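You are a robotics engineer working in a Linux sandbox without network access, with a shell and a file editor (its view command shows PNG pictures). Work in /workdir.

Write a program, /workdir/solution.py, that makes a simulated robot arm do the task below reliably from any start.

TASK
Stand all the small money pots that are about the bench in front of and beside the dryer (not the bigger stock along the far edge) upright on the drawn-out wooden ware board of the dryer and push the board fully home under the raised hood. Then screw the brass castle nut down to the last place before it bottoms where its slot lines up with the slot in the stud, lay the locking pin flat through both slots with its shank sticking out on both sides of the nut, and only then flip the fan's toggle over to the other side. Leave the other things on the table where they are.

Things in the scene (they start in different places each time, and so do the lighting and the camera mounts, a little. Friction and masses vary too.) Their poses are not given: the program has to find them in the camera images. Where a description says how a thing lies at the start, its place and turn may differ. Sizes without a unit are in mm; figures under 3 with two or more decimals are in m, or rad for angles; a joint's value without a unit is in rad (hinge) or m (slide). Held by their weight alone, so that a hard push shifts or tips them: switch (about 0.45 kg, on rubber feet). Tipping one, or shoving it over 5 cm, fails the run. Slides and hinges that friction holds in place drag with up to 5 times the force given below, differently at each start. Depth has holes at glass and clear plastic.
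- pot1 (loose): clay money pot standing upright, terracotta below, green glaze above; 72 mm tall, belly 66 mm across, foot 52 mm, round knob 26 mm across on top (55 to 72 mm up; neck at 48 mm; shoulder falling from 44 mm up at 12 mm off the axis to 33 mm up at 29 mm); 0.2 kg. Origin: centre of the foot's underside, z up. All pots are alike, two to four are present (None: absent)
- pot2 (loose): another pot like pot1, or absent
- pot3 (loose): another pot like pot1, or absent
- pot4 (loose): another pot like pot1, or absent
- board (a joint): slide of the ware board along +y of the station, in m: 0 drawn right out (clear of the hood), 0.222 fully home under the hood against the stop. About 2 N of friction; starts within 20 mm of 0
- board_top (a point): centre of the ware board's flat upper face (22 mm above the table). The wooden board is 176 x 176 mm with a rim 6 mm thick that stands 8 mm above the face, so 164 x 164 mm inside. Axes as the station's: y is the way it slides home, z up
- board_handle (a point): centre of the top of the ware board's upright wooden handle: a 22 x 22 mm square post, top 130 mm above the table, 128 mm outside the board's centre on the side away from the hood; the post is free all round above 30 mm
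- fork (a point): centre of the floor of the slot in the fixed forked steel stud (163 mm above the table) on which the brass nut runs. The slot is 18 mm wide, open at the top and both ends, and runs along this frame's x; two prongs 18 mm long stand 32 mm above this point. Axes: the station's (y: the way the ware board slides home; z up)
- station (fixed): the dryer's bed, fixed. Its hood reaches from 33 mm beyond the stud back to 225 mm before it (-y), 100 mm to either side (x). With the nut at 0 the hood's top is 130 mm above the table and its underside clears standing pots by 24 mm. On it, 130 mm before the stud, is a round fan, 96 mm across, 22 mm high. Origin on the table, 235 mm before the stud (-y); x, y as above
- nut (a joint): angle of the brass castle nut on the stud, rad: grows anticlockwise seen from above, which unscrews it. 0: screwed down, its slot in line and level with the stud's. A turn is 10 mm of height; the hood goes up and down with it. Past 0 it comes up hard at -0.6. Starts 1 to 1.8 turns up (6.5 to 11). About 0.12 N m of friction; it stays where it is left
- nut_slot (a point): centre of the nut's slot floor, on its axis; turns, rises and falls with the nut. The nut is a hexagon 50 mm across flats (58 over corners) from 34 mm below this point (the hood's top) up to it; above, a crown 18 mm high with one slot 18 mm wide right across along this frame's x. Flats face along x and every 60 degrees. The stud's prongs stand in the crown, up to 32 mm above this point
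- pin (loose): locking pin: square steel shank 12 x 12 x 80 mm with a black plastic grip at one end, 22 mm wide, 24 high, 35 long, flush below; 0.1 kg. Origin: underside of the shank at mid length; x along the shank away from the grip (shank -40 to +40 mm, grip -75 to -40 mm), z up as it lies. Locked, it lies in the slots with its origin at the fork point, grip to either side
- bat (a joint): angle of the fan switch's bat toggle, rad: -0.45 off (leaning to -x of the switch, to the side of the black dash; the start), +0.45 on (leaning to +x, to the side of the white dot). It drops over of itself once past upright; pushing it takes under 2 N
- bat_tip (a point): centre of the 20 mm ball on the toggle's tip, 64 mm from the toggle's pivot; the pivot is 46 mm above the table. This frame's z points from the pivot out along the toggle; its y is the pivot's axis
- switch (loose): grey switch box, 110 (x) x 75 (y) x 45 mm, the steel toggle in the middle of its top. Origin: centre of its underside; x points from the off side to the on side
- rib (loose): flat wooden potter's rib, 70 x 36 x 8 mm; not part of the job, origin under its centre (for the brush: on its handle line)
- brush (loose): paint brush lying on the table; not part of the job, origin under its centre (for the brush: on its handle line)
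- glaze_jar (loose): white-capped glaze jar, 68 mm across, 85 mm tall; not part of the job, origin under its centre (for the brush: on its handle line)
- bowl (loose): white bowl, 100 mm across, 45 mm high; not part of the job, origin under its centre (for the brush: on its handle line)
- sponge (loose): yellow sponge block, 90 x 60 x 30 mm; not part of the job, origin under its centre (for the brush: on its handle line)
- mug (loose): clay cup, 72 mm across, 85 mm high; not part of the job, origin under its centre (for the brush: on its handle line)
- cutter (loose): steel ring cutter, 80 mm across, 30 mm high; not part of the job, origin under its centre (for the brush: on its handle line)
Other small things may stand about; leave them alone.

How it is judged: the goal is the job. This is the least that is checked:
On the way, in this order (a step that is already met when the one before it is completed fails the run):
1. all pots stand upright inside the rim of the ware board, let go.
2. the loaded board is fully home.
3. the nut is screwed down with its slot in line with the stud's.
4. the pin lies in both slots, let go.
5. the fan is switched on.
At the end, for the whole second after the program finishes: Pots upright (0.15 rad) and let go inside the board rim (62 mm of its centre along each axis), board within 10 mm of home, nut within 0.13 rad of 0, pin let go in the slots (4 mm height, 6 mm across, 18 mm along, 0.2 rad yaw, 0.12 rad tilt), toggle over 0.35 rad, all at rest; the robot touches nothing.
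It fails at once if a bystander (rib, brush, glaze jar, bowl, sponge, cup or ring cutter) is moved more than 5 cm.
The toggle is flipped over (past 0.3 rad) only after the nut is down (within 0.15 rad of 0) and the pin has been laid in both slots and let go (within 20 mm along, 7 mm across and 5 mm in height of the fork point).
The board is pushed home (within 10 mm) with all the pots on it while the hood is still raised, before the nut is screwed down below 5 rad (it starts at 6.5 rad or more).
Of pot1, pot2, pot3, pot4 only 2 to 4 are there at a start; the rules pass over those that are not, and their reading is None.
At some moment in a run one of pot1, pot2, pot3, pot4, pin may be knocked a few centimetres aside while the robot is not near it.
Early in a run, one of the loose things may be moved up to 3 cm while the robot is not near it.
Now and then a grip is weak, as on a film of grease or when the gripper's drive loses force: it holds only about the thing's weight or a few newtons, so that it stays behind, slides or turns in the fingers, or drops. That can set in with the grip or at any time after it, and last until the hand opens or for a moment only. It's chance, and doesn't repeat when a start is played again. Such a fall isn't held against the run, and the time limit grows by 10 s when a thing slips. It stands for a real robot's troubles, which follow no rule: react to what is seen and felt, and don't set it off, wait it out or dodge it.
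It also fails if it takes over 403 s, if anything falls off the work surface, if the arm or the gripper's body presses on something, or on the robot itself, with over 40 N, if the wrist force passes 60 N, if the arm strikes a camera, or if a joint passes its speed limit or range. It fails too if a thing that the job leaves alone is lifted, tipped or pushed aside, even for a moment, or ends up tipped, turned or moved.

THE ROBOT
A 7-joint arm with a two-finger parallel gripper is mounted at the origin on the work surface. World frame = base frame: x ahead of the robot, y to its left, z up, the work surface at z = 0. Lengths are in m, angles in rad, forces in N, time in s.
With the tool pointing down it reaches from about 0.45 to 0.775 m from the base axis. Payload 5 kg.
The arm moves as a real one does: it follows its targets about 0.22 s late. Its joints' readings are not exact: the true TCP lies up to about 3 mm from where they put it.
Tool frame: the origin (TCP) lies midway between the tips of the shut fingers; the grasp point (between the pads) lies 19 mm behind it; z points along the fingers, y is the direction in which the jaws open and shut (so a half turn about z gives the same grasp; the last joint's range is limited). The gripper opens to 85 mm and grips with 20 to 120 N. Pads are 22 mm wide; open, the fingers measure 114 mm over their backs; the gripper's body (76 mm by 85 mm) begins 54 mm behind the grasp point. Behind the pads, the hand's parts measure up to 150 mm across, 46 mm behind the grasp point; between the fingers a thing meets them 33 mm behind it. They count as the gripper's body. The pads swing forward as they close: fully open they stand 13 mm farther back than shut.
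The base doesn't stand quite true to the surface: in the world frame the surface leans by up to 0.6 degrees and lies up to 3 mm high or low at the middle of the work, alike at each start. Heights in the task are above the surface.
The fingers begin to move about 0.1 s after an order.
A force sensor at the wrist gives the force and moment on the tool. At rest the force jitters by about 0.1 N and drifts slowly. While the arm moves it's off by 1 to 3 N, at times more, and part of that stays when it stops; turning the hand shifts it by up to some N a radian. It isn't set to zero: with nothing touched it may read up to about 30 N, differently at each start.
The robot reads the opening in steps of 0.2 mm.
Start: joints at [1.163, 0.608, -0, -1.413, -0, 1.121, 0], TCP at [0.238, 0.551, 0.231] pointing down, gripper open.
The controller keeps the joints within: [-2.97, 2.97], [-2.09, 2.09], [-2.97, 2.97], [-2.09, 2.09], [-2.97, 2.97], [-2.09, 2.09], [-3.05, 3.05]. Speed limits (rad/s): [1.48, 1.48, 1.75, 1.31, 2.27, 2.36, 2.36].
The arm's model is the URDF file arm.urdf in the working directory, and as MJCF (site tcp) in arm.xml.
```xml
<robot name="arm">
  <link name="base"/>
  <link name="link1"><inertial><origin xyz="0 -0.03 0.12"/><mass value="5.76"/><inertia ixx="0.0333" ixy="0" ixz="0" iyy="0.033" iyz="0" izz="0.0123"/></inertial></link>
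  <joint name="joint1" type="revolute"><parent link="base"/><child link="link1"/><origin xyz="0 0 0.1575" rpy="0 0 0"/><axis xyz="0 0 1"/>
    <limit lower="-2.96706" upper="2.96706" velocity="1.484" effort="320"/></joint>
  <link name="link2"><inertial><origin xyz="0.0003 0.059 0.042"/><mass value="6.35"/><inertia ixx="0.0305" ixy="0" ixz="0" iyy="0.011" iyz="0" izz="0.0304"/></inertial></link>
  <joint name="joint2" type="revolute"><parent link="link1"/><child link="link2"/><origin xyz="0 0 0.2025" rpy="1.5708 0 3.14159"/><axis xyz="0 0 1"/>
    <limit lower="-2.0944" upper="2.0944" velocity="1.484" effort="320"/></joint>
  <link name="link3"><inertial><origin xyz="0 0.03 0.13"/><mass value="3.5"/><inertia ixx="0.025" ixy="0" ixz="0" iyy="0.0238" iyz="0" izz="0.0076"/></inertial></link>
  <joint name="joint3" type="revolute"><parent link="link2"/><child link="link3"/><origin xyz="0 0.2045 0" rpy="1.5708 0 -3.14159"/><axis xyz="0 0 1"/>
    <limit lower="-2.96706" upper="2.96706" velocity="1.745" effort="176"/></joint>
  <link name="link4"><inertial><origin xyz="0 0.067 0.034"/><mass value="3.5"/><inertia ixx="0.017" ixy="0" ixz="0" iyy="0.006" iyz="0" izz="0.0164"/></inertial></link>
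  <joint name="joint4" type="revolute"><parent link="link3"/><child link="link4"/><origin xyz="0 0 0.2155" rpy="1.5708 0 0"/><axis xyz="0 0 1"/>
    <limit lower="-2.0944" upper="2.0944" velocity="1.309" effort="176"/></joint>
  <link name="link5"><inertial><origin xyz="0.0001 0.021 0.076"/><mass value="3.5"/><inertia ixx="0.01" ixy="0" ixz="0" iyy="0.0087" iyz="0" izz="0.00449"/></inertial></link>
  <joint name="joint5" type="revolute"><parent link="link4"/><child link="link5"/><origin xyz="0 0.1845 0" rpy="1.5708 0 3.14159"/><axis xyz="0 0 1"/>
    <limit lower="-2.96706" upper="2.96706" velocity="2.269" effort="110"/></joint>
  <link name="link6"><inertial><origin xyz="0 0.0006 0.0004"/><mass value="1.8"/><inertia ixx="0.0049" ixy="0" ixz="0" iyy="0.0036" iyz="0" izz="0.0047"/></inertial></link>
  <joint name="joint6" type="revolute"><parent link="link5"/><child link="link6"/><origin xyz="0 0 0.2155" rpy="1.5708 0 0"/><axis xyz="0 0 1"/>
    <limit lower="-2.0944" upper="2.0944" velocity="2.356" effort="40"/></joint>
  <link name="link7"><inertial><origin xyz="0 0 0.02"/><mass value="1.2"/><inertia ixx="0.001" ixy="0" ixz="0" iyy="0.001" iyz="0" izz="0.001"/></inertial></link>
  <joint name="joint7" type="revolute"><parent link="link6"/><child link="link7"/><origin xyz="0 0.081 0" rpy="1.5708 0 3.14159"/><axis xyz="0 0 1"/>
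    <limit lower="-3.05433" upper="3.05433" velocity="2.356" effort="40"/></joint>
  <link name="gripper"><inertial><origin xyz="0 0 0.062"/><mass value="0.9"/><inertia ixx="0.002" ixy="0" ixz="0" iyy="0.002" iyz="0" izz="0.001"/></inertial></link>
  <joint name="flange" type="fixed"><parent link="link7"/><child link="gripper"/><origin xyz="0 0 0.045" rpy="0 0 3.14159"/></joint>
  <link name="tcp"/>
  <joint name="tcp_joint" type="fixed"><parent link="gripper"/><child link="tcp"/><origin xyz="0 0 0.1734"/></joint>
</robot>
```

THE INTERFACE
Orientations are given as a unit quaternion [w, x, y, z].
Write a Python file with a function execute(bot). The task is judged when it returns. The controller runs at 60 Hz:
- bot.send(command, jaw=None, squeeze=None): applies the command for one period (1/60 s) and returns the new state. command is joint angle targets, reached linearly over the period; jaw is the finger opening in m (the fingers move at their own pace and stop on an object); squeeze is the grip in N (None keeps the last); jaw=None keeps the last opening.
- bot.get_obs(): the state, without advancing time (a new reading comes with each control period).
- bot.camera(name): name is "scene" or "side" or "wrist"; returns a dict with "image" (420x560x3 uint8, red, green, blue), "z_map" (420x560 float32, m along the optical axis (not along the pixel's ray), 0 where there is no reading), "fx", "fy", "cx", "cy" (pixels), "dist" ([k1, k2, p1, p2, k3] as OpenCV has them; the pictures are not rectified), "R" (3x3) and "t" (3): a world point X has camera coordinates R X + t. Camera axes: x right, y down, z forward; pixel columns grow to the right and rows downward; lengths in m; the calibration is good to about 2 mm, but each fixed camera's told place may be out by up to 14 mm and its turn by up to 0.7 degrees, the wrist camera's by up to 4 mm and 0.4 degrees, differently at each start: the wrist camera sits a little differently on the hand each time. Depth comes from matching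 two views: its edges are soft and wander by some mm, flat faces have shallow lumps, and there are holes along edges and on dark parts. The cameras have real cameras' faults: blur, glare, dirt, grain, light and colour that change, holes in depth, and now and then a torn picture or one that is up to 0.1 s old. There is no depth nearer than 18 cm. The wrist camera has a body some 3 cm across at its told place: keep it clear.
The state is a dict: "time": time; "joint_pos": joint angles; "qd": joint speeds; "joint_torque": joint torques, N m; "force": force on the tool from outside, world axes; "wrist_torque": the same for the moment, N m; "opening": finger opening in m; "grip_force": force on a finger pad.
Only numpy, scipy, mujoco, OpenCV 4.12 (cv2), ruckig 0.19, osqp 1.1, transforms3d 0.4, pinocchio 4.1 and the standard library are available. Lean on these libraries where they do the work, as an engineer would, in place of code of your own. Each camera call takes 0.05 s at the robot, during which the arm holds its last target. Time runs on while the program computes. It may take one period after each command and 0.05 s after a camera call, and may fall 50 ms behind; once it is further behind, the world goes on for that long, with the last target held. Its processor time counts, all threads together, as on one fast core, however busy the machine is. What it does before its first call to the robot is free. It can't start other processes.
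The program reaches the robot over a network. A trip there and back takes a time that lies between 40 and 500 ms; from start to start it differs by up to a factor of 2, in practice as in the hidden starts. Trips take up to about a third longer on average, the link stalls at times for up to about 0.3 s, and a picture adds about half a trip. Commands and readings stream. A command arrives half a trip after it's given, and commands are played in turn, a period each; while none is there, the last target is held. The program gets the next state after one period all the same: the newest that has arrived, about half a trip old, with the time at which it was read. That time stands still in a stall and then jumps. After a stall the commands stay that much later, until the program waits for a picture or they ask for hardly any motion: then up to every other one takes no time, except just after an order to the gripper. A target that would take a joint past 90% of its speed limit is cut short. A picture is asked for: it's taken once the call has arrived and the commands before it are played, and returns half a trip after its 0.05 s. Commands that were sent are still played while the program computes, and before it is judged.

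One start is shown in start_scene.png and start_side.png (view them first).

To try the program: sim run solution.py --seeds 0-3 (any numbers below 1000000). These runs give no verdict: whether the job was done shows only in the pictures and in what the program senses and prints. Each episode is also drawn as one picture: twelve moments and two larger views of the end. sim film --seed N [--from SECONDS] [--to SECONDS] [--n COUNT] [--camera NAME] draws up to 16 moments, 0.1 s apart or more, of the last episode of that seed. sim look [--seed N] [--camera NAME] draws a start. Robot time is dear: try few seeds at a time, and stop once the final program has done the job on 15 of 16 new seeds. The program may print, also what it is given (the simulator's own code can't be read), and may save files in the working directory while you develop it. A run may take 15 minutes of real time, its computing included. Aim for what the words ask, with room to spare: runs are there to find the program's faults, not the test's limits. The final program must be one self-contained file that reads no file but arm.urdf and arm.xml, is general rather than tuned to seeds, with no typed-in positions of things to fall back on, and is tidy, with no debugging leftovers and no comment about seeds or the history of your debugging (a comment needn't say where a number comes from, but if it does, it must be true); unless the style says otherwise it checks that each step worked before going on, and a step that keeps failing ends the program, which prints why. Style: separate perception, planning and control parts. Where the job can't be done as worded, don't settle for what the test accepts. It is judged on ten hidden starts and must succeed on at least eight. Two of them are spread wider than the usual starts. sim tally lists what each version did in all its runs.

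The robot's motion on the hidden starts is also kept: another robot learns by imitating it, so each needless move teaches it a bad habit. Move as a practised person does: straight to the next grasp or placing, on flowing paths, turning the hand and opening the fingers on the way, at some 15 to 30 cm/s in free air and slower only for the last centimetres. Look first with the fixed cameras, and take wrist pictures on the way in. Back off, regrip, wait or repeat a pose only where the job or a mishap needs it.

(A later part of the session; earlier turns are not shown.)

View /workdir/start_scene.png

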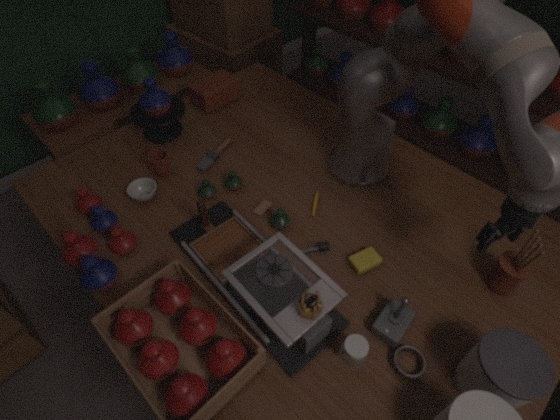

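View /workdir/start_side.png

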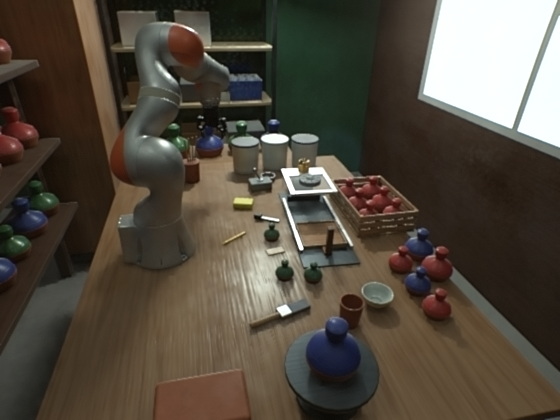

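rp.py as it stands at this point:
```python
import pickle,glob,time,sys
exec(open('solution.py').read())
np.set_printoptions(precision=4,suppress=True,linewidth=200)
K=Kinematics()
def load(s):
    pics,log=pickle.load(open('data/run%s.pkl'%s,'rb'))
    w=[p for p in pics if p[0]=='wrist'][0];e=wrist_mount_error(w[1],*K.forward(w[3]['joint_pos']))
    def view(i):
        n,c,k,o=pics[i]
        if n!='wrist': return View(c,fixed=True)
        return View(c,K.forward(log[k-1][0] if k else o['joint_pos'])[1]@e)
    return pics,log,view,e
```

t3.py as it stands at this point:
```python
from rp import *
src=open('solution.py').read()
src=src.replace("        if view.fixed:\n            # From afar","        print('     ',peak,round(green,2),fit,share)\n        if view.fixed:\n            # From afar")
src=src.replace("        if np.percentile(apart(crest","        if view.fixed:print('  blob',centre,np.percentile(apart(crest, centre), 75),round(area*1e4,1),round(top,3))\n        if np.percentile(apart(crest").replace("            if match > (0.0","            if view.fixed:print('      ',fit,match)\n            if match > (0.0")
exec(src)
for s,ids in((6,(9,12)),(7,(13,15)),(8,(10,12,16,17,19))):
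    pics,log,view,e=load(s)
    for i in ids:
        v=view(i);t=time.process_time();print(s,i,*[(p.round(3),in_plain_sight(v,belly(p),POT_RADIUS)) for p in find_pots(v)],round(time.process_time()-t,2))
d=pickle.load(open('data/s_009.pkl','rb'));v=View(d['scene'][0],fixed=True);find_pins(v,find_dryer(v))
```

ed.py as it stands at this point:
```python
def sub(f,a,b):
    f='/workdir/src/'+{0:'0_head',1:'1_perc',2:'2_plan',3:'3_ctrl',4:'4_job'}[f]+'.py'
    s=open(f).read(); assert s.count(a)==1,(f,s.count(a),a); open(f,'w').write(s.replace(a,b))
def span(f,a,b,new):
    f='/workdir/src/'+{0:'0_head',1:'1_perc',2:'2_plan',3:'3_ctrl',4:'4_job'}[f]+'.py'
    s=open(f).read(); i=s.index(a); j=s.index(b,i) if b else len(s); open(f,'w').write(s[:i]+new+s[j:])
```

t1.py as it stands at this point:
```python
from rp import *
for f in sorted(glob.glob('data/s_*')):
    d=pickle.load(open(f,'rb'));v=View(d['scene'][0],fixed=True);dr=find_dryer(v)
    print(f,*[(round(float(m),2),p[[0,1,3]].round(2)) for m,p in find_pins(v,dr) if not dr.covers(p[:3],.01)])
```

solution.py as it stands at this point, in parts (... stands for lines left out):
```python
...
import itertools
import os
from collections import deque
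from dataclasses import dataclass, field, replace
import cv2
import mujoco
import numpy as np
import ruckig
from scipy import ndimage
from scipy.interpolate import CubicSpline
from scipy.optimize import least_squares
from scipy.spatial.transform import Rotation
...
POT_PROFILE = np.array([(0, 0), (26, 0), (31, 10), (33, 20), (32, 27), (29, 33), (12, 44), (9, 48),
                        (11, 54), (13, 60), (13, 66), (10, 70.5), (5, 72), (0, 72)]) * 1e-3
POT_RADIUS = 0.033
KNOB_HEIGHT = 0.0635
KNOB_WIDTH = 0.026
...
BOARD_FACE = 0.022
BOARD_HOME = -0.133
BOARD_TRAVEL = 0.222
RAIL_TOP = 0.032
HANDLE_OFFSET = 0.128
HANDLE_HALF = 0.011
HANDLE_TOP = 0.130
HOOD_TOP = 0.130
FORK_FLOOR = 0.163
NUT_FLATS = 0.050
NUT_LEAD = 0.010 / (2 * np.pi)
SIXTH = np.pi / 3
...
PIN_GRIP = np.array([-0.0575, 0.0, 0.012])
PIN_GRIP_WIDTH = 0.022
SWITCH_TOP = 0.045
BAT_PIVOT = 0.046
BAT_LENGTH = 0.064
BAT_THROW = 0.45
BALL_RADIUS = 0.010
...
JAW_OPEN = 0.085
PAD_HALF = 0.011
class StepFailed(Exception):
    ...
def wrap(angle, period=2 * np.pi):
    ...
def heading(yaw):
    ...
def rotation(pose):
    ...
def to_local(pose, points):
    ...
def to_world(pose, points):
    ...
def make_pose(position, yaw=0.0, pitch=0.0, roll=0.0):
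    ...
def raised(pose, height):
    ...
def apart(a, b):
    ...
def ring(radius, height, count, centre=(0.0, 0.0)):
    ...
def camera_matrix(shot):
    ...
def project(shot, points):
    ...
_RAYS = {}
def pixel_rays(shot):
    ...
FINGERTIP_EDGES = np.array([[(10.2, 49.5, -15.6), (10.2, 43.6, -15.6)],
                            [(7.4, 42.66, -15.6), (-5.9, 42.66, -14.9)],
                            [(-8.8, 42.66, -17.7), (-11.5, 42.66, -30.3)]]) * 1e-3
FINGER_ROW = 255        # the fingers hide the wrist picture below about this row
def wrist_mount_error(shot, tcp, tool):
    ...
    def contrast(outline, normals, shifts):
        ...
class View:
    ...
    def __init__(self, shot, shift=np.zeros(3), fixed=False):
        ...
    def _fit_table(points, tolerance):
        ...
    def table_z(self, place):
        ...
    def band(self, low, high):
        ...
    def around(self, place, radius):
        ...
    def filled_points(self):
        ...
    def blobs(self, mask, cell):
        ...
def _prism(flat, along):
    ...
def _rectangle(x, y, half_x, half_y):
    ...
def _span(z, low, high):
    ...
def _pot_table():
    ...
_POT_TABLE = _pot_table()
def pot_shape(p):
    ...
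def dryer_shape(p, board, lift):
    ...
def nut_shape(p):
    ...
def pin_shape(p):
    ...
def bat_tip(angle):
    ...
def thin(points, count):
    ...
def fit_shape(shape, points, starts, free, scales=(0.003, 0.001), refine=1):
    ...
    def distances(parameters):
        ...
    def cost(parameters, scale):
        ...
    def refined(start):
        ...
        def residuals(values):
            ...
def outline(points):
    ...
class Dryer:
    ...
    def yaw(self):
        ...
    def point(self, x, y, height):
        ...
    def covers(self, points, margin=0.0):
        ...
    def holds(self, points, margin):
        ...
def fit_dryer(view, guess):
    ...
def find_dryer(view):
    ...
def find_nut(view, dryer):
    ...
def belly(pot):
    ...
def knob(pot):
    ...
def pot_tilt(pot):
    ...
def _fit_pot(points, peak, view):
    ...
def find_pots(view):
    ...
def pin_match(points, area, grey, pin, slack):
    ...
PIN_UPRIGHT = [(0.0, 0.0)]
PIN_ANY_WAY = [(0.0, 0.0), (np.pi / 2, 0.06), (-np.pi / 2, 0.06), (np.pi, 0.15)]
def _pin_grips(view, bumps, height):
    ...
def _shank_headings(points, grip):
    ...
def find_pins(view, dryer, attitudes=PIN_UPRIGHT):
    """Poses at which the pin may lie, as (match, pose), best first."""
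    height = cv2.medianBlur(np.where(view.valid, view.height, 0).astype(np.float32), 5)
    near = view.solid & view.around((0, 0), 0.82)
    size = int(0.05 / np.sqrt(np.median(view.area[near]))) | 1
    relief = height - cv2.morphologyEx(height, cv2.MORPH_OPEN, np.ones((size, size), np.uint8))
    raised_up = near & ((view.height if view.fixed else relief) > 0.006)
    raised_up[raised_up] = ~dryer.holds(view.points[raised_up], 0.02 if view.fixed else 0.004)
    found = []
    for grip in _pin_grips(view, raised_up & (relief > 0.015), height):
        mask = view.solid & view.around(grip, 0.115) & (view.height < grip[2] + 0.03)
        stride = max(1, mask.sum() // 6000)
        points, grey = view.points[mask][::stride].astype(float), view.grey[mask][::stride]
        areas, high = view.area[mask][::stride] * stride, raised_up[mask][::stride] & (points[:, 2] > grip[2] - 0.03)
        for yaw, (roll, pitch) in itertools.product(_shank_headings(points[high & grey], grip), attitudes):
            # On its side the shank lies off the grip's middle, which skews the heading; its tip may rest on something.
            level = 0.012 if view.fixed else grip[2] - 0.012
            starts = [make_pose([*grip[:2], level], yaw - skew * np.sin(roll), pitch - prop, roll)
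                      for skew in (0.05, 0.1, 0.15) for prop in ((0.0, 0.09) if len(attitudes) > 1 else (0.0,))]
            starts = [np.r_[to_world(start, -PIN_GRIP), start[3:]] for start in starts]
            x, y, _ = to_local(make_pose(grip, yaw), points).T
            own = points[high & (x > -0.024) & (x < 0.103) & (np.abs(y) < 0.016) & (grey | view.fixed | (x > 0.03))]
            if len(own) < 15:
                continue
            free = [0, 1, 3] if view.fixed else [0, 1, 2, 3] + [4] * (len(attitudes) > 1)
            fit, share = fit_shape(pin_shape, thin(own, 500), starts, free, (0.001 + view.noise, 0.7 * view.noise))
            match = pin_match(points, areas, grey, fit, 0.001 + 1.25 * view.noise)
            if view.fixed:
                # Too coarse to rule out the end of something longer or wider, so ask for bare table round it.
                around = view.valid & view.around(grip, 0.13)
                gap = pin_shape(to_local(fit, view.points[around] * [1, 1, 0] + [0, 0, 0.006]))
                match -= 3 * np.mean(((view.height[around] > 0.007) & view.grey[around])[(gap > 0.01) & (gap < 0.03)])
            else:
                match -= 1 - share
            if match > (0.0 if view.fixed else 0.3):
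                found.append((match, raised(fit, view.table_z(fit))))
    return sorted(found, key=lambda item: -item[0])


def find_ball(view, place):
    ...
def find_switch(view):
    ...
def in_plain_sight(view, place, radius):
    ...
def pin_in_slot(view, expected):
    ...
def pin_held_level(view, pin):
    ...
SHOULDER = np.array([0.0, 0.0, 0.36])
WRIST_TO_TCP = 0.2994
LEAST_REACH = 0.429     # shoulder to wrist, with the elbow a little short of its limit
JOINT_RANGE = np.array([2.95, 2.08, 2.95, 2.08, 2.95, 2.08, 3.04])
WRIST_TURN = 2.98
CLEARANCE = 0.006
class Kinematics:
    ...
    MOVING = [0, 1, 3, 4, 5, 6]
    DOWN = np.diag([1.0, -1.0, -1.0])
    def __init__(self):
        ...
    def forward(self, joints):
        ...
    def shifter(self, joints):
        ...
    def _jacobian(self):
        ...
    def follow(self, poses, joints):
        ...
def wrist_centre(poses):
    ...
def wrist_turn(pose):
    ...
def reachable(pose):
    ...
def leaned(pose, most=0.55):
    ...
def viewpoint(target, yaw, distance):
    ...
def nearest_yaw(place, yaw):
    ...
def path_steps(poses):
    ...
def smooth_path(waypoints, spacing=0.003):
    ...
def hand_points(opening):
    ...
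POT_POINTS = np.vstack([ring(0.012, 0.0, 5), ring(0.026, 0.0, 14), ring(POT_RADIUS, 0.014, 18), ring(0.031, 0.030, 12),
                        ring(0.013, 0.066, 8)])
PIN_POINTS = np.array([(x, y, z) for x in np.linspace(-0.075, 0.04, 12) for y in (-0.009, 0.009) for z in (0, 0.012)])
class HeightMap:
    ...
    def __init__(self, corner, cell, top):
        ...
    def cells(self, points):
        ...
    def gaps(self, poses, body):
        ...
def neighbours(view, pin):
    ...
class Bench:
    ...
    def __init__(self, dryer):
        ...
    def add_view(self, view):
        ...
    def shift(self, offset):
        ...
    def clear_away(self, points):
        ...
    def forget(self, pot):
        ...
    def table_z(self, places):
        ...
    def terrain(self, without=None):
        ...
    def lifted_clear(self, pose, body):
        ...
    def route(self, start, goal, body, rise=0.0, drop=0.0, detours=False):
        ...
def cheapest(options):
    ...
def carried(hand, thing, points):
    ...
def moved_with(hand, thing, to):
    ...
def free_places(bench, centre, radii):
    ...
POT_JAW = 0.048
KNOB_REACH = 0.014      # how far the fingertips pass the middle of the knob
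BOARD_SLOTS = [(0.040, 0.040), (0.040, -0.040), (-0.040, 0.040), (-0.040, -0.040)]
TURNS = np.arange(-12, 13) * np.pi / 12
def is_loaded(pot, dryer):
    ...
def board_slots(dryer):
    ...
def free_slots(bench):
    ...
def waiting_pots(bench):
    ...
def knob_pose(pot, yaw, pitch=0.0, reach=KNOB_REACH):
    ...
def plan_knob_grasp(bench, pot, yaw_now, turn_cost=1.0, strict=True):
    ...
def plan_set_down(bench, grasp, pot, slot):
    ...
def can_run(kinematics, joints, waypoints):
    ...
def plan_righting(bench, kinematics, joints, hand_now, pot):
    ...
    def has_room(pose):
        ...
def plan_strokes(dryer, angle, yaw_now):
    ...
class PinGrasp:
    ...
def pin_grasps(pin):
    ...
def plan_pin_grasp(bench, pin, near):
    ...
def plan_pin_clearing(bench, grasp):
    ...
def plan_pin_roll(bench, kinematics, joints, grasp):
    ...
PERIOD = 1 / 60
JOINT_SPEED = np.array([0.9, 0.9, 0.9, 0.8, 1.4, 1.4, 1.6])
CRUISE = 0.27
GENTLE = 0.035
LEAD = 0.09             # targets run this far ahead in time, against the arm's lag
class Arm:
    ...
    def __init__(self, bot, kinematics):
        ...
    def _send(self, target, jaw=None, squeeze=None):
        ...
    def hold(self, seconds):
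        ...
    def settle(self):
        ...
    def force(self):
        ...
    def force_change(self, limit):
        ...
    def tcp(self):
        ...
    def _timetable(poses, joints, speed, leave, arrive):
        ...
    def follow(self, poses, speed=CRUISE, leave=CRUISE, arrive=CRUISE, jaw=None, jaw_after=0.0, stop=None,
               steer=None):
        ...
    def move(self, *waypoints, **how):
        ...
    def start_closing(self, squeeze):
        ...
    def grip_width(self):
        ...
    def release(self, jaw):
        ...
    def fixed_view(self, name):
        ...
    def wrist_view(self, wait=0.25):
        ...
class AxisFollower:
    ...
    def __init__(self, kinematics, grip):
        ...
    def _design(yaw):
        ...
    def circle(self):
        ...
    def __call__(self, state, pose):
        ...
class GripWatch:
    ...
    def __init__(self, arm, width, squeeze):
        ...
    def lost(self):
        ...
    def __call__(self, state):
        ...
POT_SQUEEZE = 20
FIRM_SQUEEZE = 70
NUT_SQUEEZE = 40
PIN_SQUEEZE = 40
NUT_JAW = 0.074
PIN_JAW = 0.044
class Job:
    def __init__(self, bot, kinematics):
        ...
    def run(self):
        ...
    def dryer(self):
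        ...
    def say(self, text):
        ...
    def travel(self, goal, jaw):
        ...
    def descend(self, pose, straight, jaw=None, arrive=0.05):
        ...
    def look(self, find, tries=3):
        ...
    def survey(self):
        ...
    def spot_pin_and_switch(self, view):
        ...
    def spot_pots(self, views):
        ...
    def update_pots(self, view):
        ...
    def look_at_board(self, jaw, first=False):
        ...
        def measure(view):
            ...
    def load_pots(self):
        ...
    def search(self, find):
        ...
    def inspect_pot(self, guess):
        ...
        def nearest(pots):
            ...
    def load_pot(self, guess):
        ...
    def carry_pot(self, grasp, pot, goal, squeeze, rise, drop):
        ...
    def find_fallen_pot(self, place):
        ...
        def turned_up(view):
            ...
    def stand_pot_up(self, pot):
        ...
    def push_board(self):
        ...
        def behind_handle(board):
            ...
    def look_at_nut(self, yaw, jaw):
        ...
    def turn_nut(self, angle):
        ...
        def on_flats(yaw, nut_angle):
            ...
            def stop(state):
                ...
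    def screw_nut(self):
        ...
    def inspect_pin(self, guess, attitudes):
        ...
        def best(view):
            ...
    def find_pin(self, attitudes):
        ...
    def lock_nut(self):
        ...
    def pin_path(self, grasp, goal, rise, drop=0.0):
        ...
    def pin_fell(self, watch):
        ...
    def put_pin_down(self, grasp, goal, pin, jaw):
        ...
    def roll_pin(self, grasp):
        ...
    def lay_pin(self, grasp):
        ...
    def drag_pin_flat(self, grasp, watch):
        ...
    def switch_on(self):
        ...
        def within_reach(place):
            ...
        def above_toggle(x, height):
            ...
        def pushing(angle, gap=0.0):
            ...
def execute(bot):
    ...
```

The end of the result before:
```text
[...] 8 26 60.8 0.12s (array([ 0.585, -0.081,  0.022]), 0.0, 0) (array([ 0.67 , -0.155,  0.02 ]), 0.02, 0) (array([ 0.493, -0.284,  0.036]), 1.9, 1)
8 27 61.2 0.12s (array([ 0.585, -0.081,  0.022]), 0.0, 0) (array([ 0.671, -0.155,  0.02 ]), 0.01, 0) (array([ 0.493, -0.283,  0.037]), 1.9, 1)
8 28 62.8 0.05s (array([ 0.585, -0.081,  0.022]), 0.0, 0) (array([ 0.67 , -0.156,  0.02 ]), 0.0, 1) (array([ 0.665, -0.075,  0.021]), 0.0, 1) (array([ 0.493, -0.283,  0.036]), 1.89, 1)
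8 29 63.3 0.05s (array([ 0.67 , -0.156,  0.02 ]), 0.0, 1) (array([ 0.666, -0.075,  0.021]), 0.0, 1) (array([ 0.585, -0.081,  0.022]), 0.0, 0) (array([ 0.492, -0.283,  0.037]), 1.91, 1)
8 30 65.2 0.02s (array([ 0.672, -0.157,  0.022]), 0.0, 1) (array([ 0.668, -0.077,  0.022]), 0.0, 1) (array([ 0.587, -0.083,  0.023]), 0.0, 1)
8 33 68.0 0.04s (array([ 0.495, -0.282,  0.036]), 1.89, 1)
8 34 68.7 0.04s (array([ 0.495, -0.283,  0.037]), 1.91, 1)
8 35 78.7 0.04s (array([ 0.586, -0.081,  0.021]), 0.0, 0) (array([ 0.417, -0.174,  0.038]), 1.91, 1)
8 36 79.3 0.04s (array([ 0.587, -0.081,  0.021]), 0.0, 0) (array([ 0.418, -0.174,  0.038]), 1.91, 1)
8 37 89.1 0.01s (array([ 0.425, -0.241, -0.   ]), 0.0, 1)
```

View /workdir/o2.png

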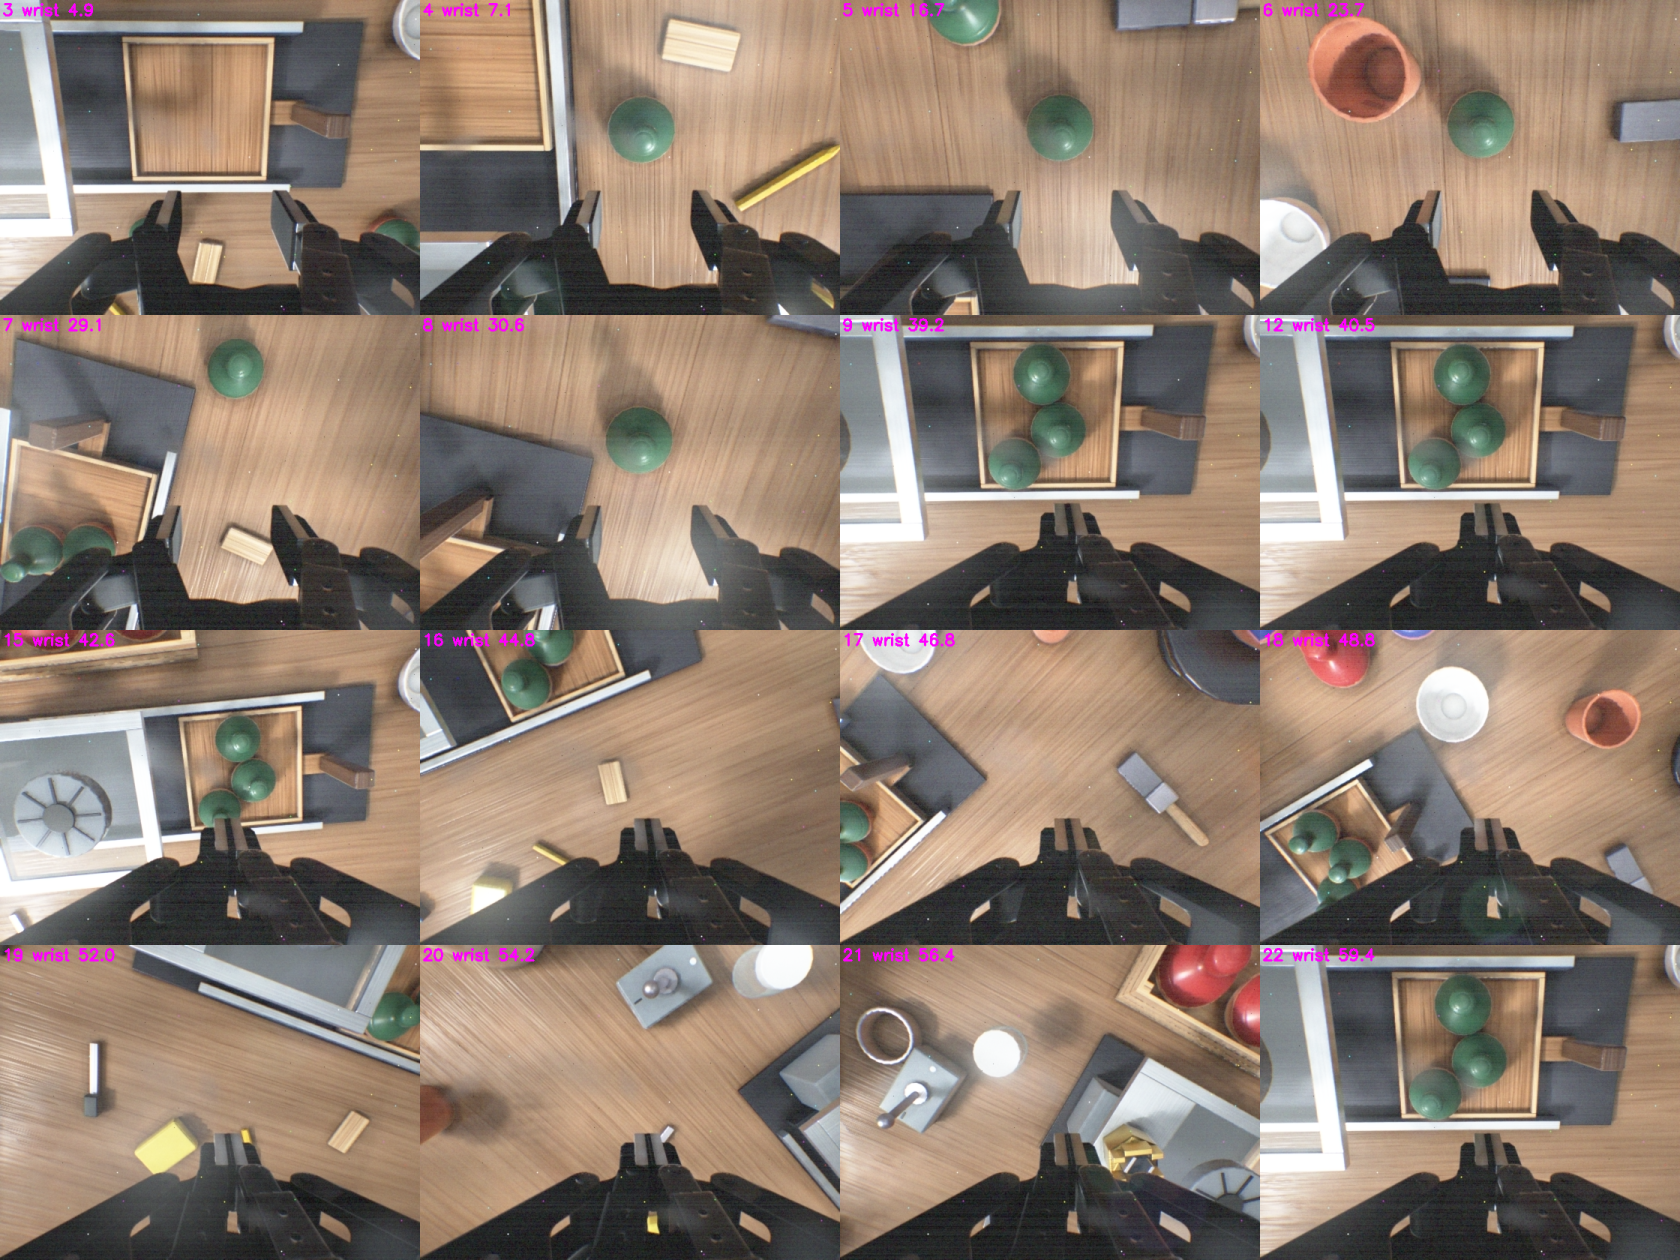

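```bash
cd /workdir && cat > t3.py <<'E'
from rp import *
d=pickle.load(open('data/s_009.pkl','rb'))
im=np.hstack([d[n][0]['image'][...,::-1] for n in ('scene','side')])
cv2.imwrite('o.png',cv2.resize(im,None,fx=1.6,fy=1.6))
for f in sorted(glob.glob('data/s_*')):
    d=pickle.load(open(f,'rb'));v=View(d['scene'][0],fixed=True);dr=find_dryer(v);w=View(d['side'][0],fixed=True)
    print(f,*[(round(float(m),2),p[[0,1,3]].round(2)) for m,p in find_pins(v,dr) if not dr.covers(p[:3],.01)],'| side',*[(round(float(m),2),p[[0,1,3]].round(2)) for m,p in find_pins(w,dr) if not dr.covers(p[:3],.01)])
E
python3 t3.py
```

View /workdir/o.png

```text
data/s_000.pkl (0.99, array([0.45, 0.29, 0.09])) | side (0.05, array([ 0.33, -0.45,  3.04]))
data/s_001.pkl (1.0, array([0.41, 0.24, 5.93])) (0.54, array([ 0.44, -0.4 ,  0.55])) | side (0.51, array([ 0.39,  0.27, -0.15])) (0.08, array([ 0.35, -0.46,  3.55]))
data/s_002.pkl (0.88, array([0.41, 0.23, 0.19])) (0.02, array([0.55, 0.53, 2.07])) | side
data/s_003.pkl (1.15, array([0.4 , 0.19, 5.66])) | side
data/s_004.pkl (0.99, array([0.35, 0.27, 0.22])) (0.71, array([ 0.35, -0.53,  0.31])) (0.24, array([ 0.3 , -0.54,  3.1 ])) (0.17, array([ 0.35, -0.55,  6.17])) (0.16, array([ 0.26, -0.68,  0.03])) (0.02, array([ 0.31, -0.56,  3.61])) | side
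data/s_005.pkl (1.08, array([0.42, 0.14, 5.66])) | side (0.61, array([0.31, 0.24, 0.13])) (0.18, array([0.44, 0.48, 2.35])) (0.17, array([0.56, 0.47, 0.73])) (0.14, array([0.4 , 0.14, 5.78])) (0.12, array([0.46, 0.46, 2.62])) (0.08, array([0.48, 0.49, 2.86]))
data/s_006.pkl (0.94, array([0.36, 0.3 , 0.17])) | side (0.15, array([0.31, 0.14, 0.04])) (0.07, array([ 0.28, -0.49,  3.23]))
data/s_007.pkl (0.99, array([0.41, 0.18, 5.92])) | side (0.05, array([0.39, 0.24, 0.89]))
data/s_008.pkl (0.98, array([0.43, 0.2 , 6.03])) (0.35, array([ 0.41, -0.4 ,  0.17])) (0.16, array([ 0.35, -0.4 ,  3.08])) | side
data/s_009.pkl (0.51, array([ 0.44, -0.41,  0.23])) (0.16, array([ 0.39, -0.42,  3.14])) | side
data/s_010.pkl (1.13, array([0.42, 0.14, 5.89])) | side
data/s_011.pkl (1.02, array([0.44, 0.15, 0.05])) | side
data/s_012.pkl (0.73, array([0.43, 0.18, 0.39])) | side (0.53, array([0.38, 0.11, 4.86])) (0.2, array([ 0.36, -0.45,  0.33]))
data/s_013.pkl (0.82, array([0.45, 0.1 , 5.98])) (0.11, array([ 0.42, -0.38,  0.56])) | side (0.26, array([0.38, 0.18, 5.66]))
data/s_014.pkl (0.82, array([0.44, 0.17, 0.06])) (0.32, array([ 0.35, -0.44,  3.82])) | side (0.28, array([ 0.35, -0.43,  0.73]))
data/s_015.pkl (0.49, array([0.41, 0.14, 0.19])) (0.07, array([ 0.4 , -0.42,  0.12])) | side (0.33, array([0.34, 0.25, 0.02])) (0.23, array([ 0.33, -0.45,  3.41]))
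```

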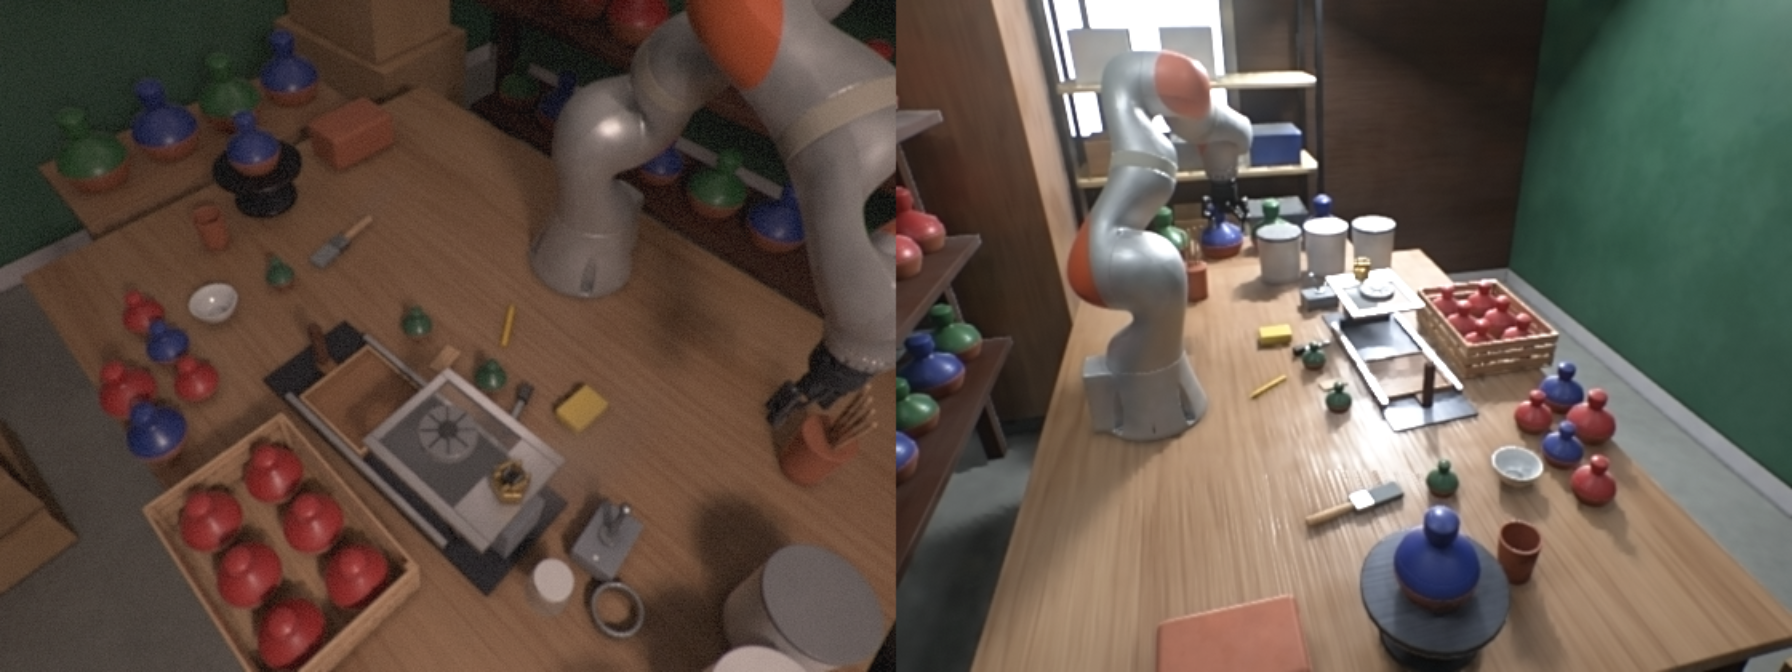

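```bash
cd /workdir && python3 - <<'E'
from ed import *
sub(1,'''    raised_up[raised_up] = ~dryer.holds(view.points[raised_up], 0.02 if view.fixed else 0.004)
    found = []
''','''    raised_up[raised_up] = ~dryer.holds(view.points[raised_up], 0.02 if view.fixed else 0.004)
    if view.fixed:
        # From afar the foot of a pot or a jar looks as low and dark as the pin does.
        raised_up &= cv2.dilate((height > 0.04).astype(np.uint8), np.ones((7, 7), np.uint8)) == 0
    found = []
''')
sub(1,'''                match -= 3 * np.mean(((view.height[around] > 0.007) & view.grey[around])[(gap > 0.01) & (gap < 0.03)])''',
'''                match -= 3 * np.mean((raised_up & view.grey)[around][(gap > 0.01) & (gap < 0.03)])''')
E
cat src/[0-4]_*.py > solution.py; python3 t1.py
```

```text
data/s_000.pkl (0.99, array([0.45, 0.29, 0.09]))
data/s_001.pkl (1.02, array([0.41, 0.24, 5.93])) (0.52, array([ 0.44, -0.4 ,  0.55])) (0.24, array([ 0.41, -0.61,  2.24])) (0.17, array([ 0.4 , -0.66,  3.12])) (0.02, array([ 0.45, -0.42,  0.23]))
data/s_002.pkl (0.88, array([0.41, 0.23, 0.19])) (0.02, array([ 0.47, -0.65,  0.13])) (0.02, array([0.55, 0.53, 2.07]))
data/s_003.pkl (1.2, array([0.4 , 0.19, 5.65]))
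data/s_004.pkl (0.99, array([0.35, 0.27, 0.22])) (0.69, array([ 0.35, -0.53,  0.31])) (0.2, array([ 0.3 , -0.54,  3.1 ])) (0.12, array([ 0.35, -0.55,  6.17])) (0.09, array([ 0.4 , -0.63,  2.49]))
data/s_005.pkl (1.1, array([0.42, 0.14, 5.66]))
data/s_006.pkl (0.94, array([0.36, 0.3 , 0.17])) (0.0, array([ 0.43, -0.61,  1.77]))
data/s_007.pkl (1.01, array([0.41, 0.18, 5.92])) (0.27, array([ 0.25, -0.66,  0.05]))
data/s_008.pkl (1.06, array([0.43, 0.2 , 6.03])) (0.72, array([ 0.38, -0.66,  3.34])) (0.35, array([ 0.41, -0.4 ,  0.17])) (0.33, array([ 0.49, -0.66,  6.21])) (0.16, array([ 0.35, -0.4 ,  3.08])) (0.04, array([ 0.41, -0.2 ,  2.61]))
data/s_009.pkl (0.74, array([0.43, 0.18, 0.29])) (0.49, array([ 0.44, -0.41,  0.23])) (0.12, array([ 0.39, -0.42,  3.14])) (0.12, array([ 0.37, -0.64,  2.84]))
data/s_010.pkl (1.14, array([0.42, 0.14, 5.89]))
data/s_011.pkl (1.04, array([0.44, 0.15, 0.04])) (0.03, array([ 0.37, -0.28,  3.27]))
data/s_012.pkl (0.75, array([0.43, 0.17, 0.38])) (0.01, array([ 0.44, -0.08,  2.16])) (0.01, array([ 0.43, -0.03,  4.46]))
data/s_013.pkl (0.94, array([0.45, 0.1 , 5.97])) (0.24, array([ 0.25, -0.67,  0.13])) (0.22, array([ 0.42, -0.38,  0.6 ])) (0.2, array([ 0.43, -0.4 ,  0.36]))
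data/s_014.pkl (0.88, array([0.44, 0.17, 0.07])) (0.31, array([ 0.35, -0.44,  3.82])) (0.03, array([ 0.45, -0.62,  0.71]))
data/s_015.pkl (0.49, array([0.41, 0.14, 0.19])) (0.11, array([ 0.4 , -0.42,  0.12])) (0.07, array([ 0.41, -0.44,  6.07]))
```

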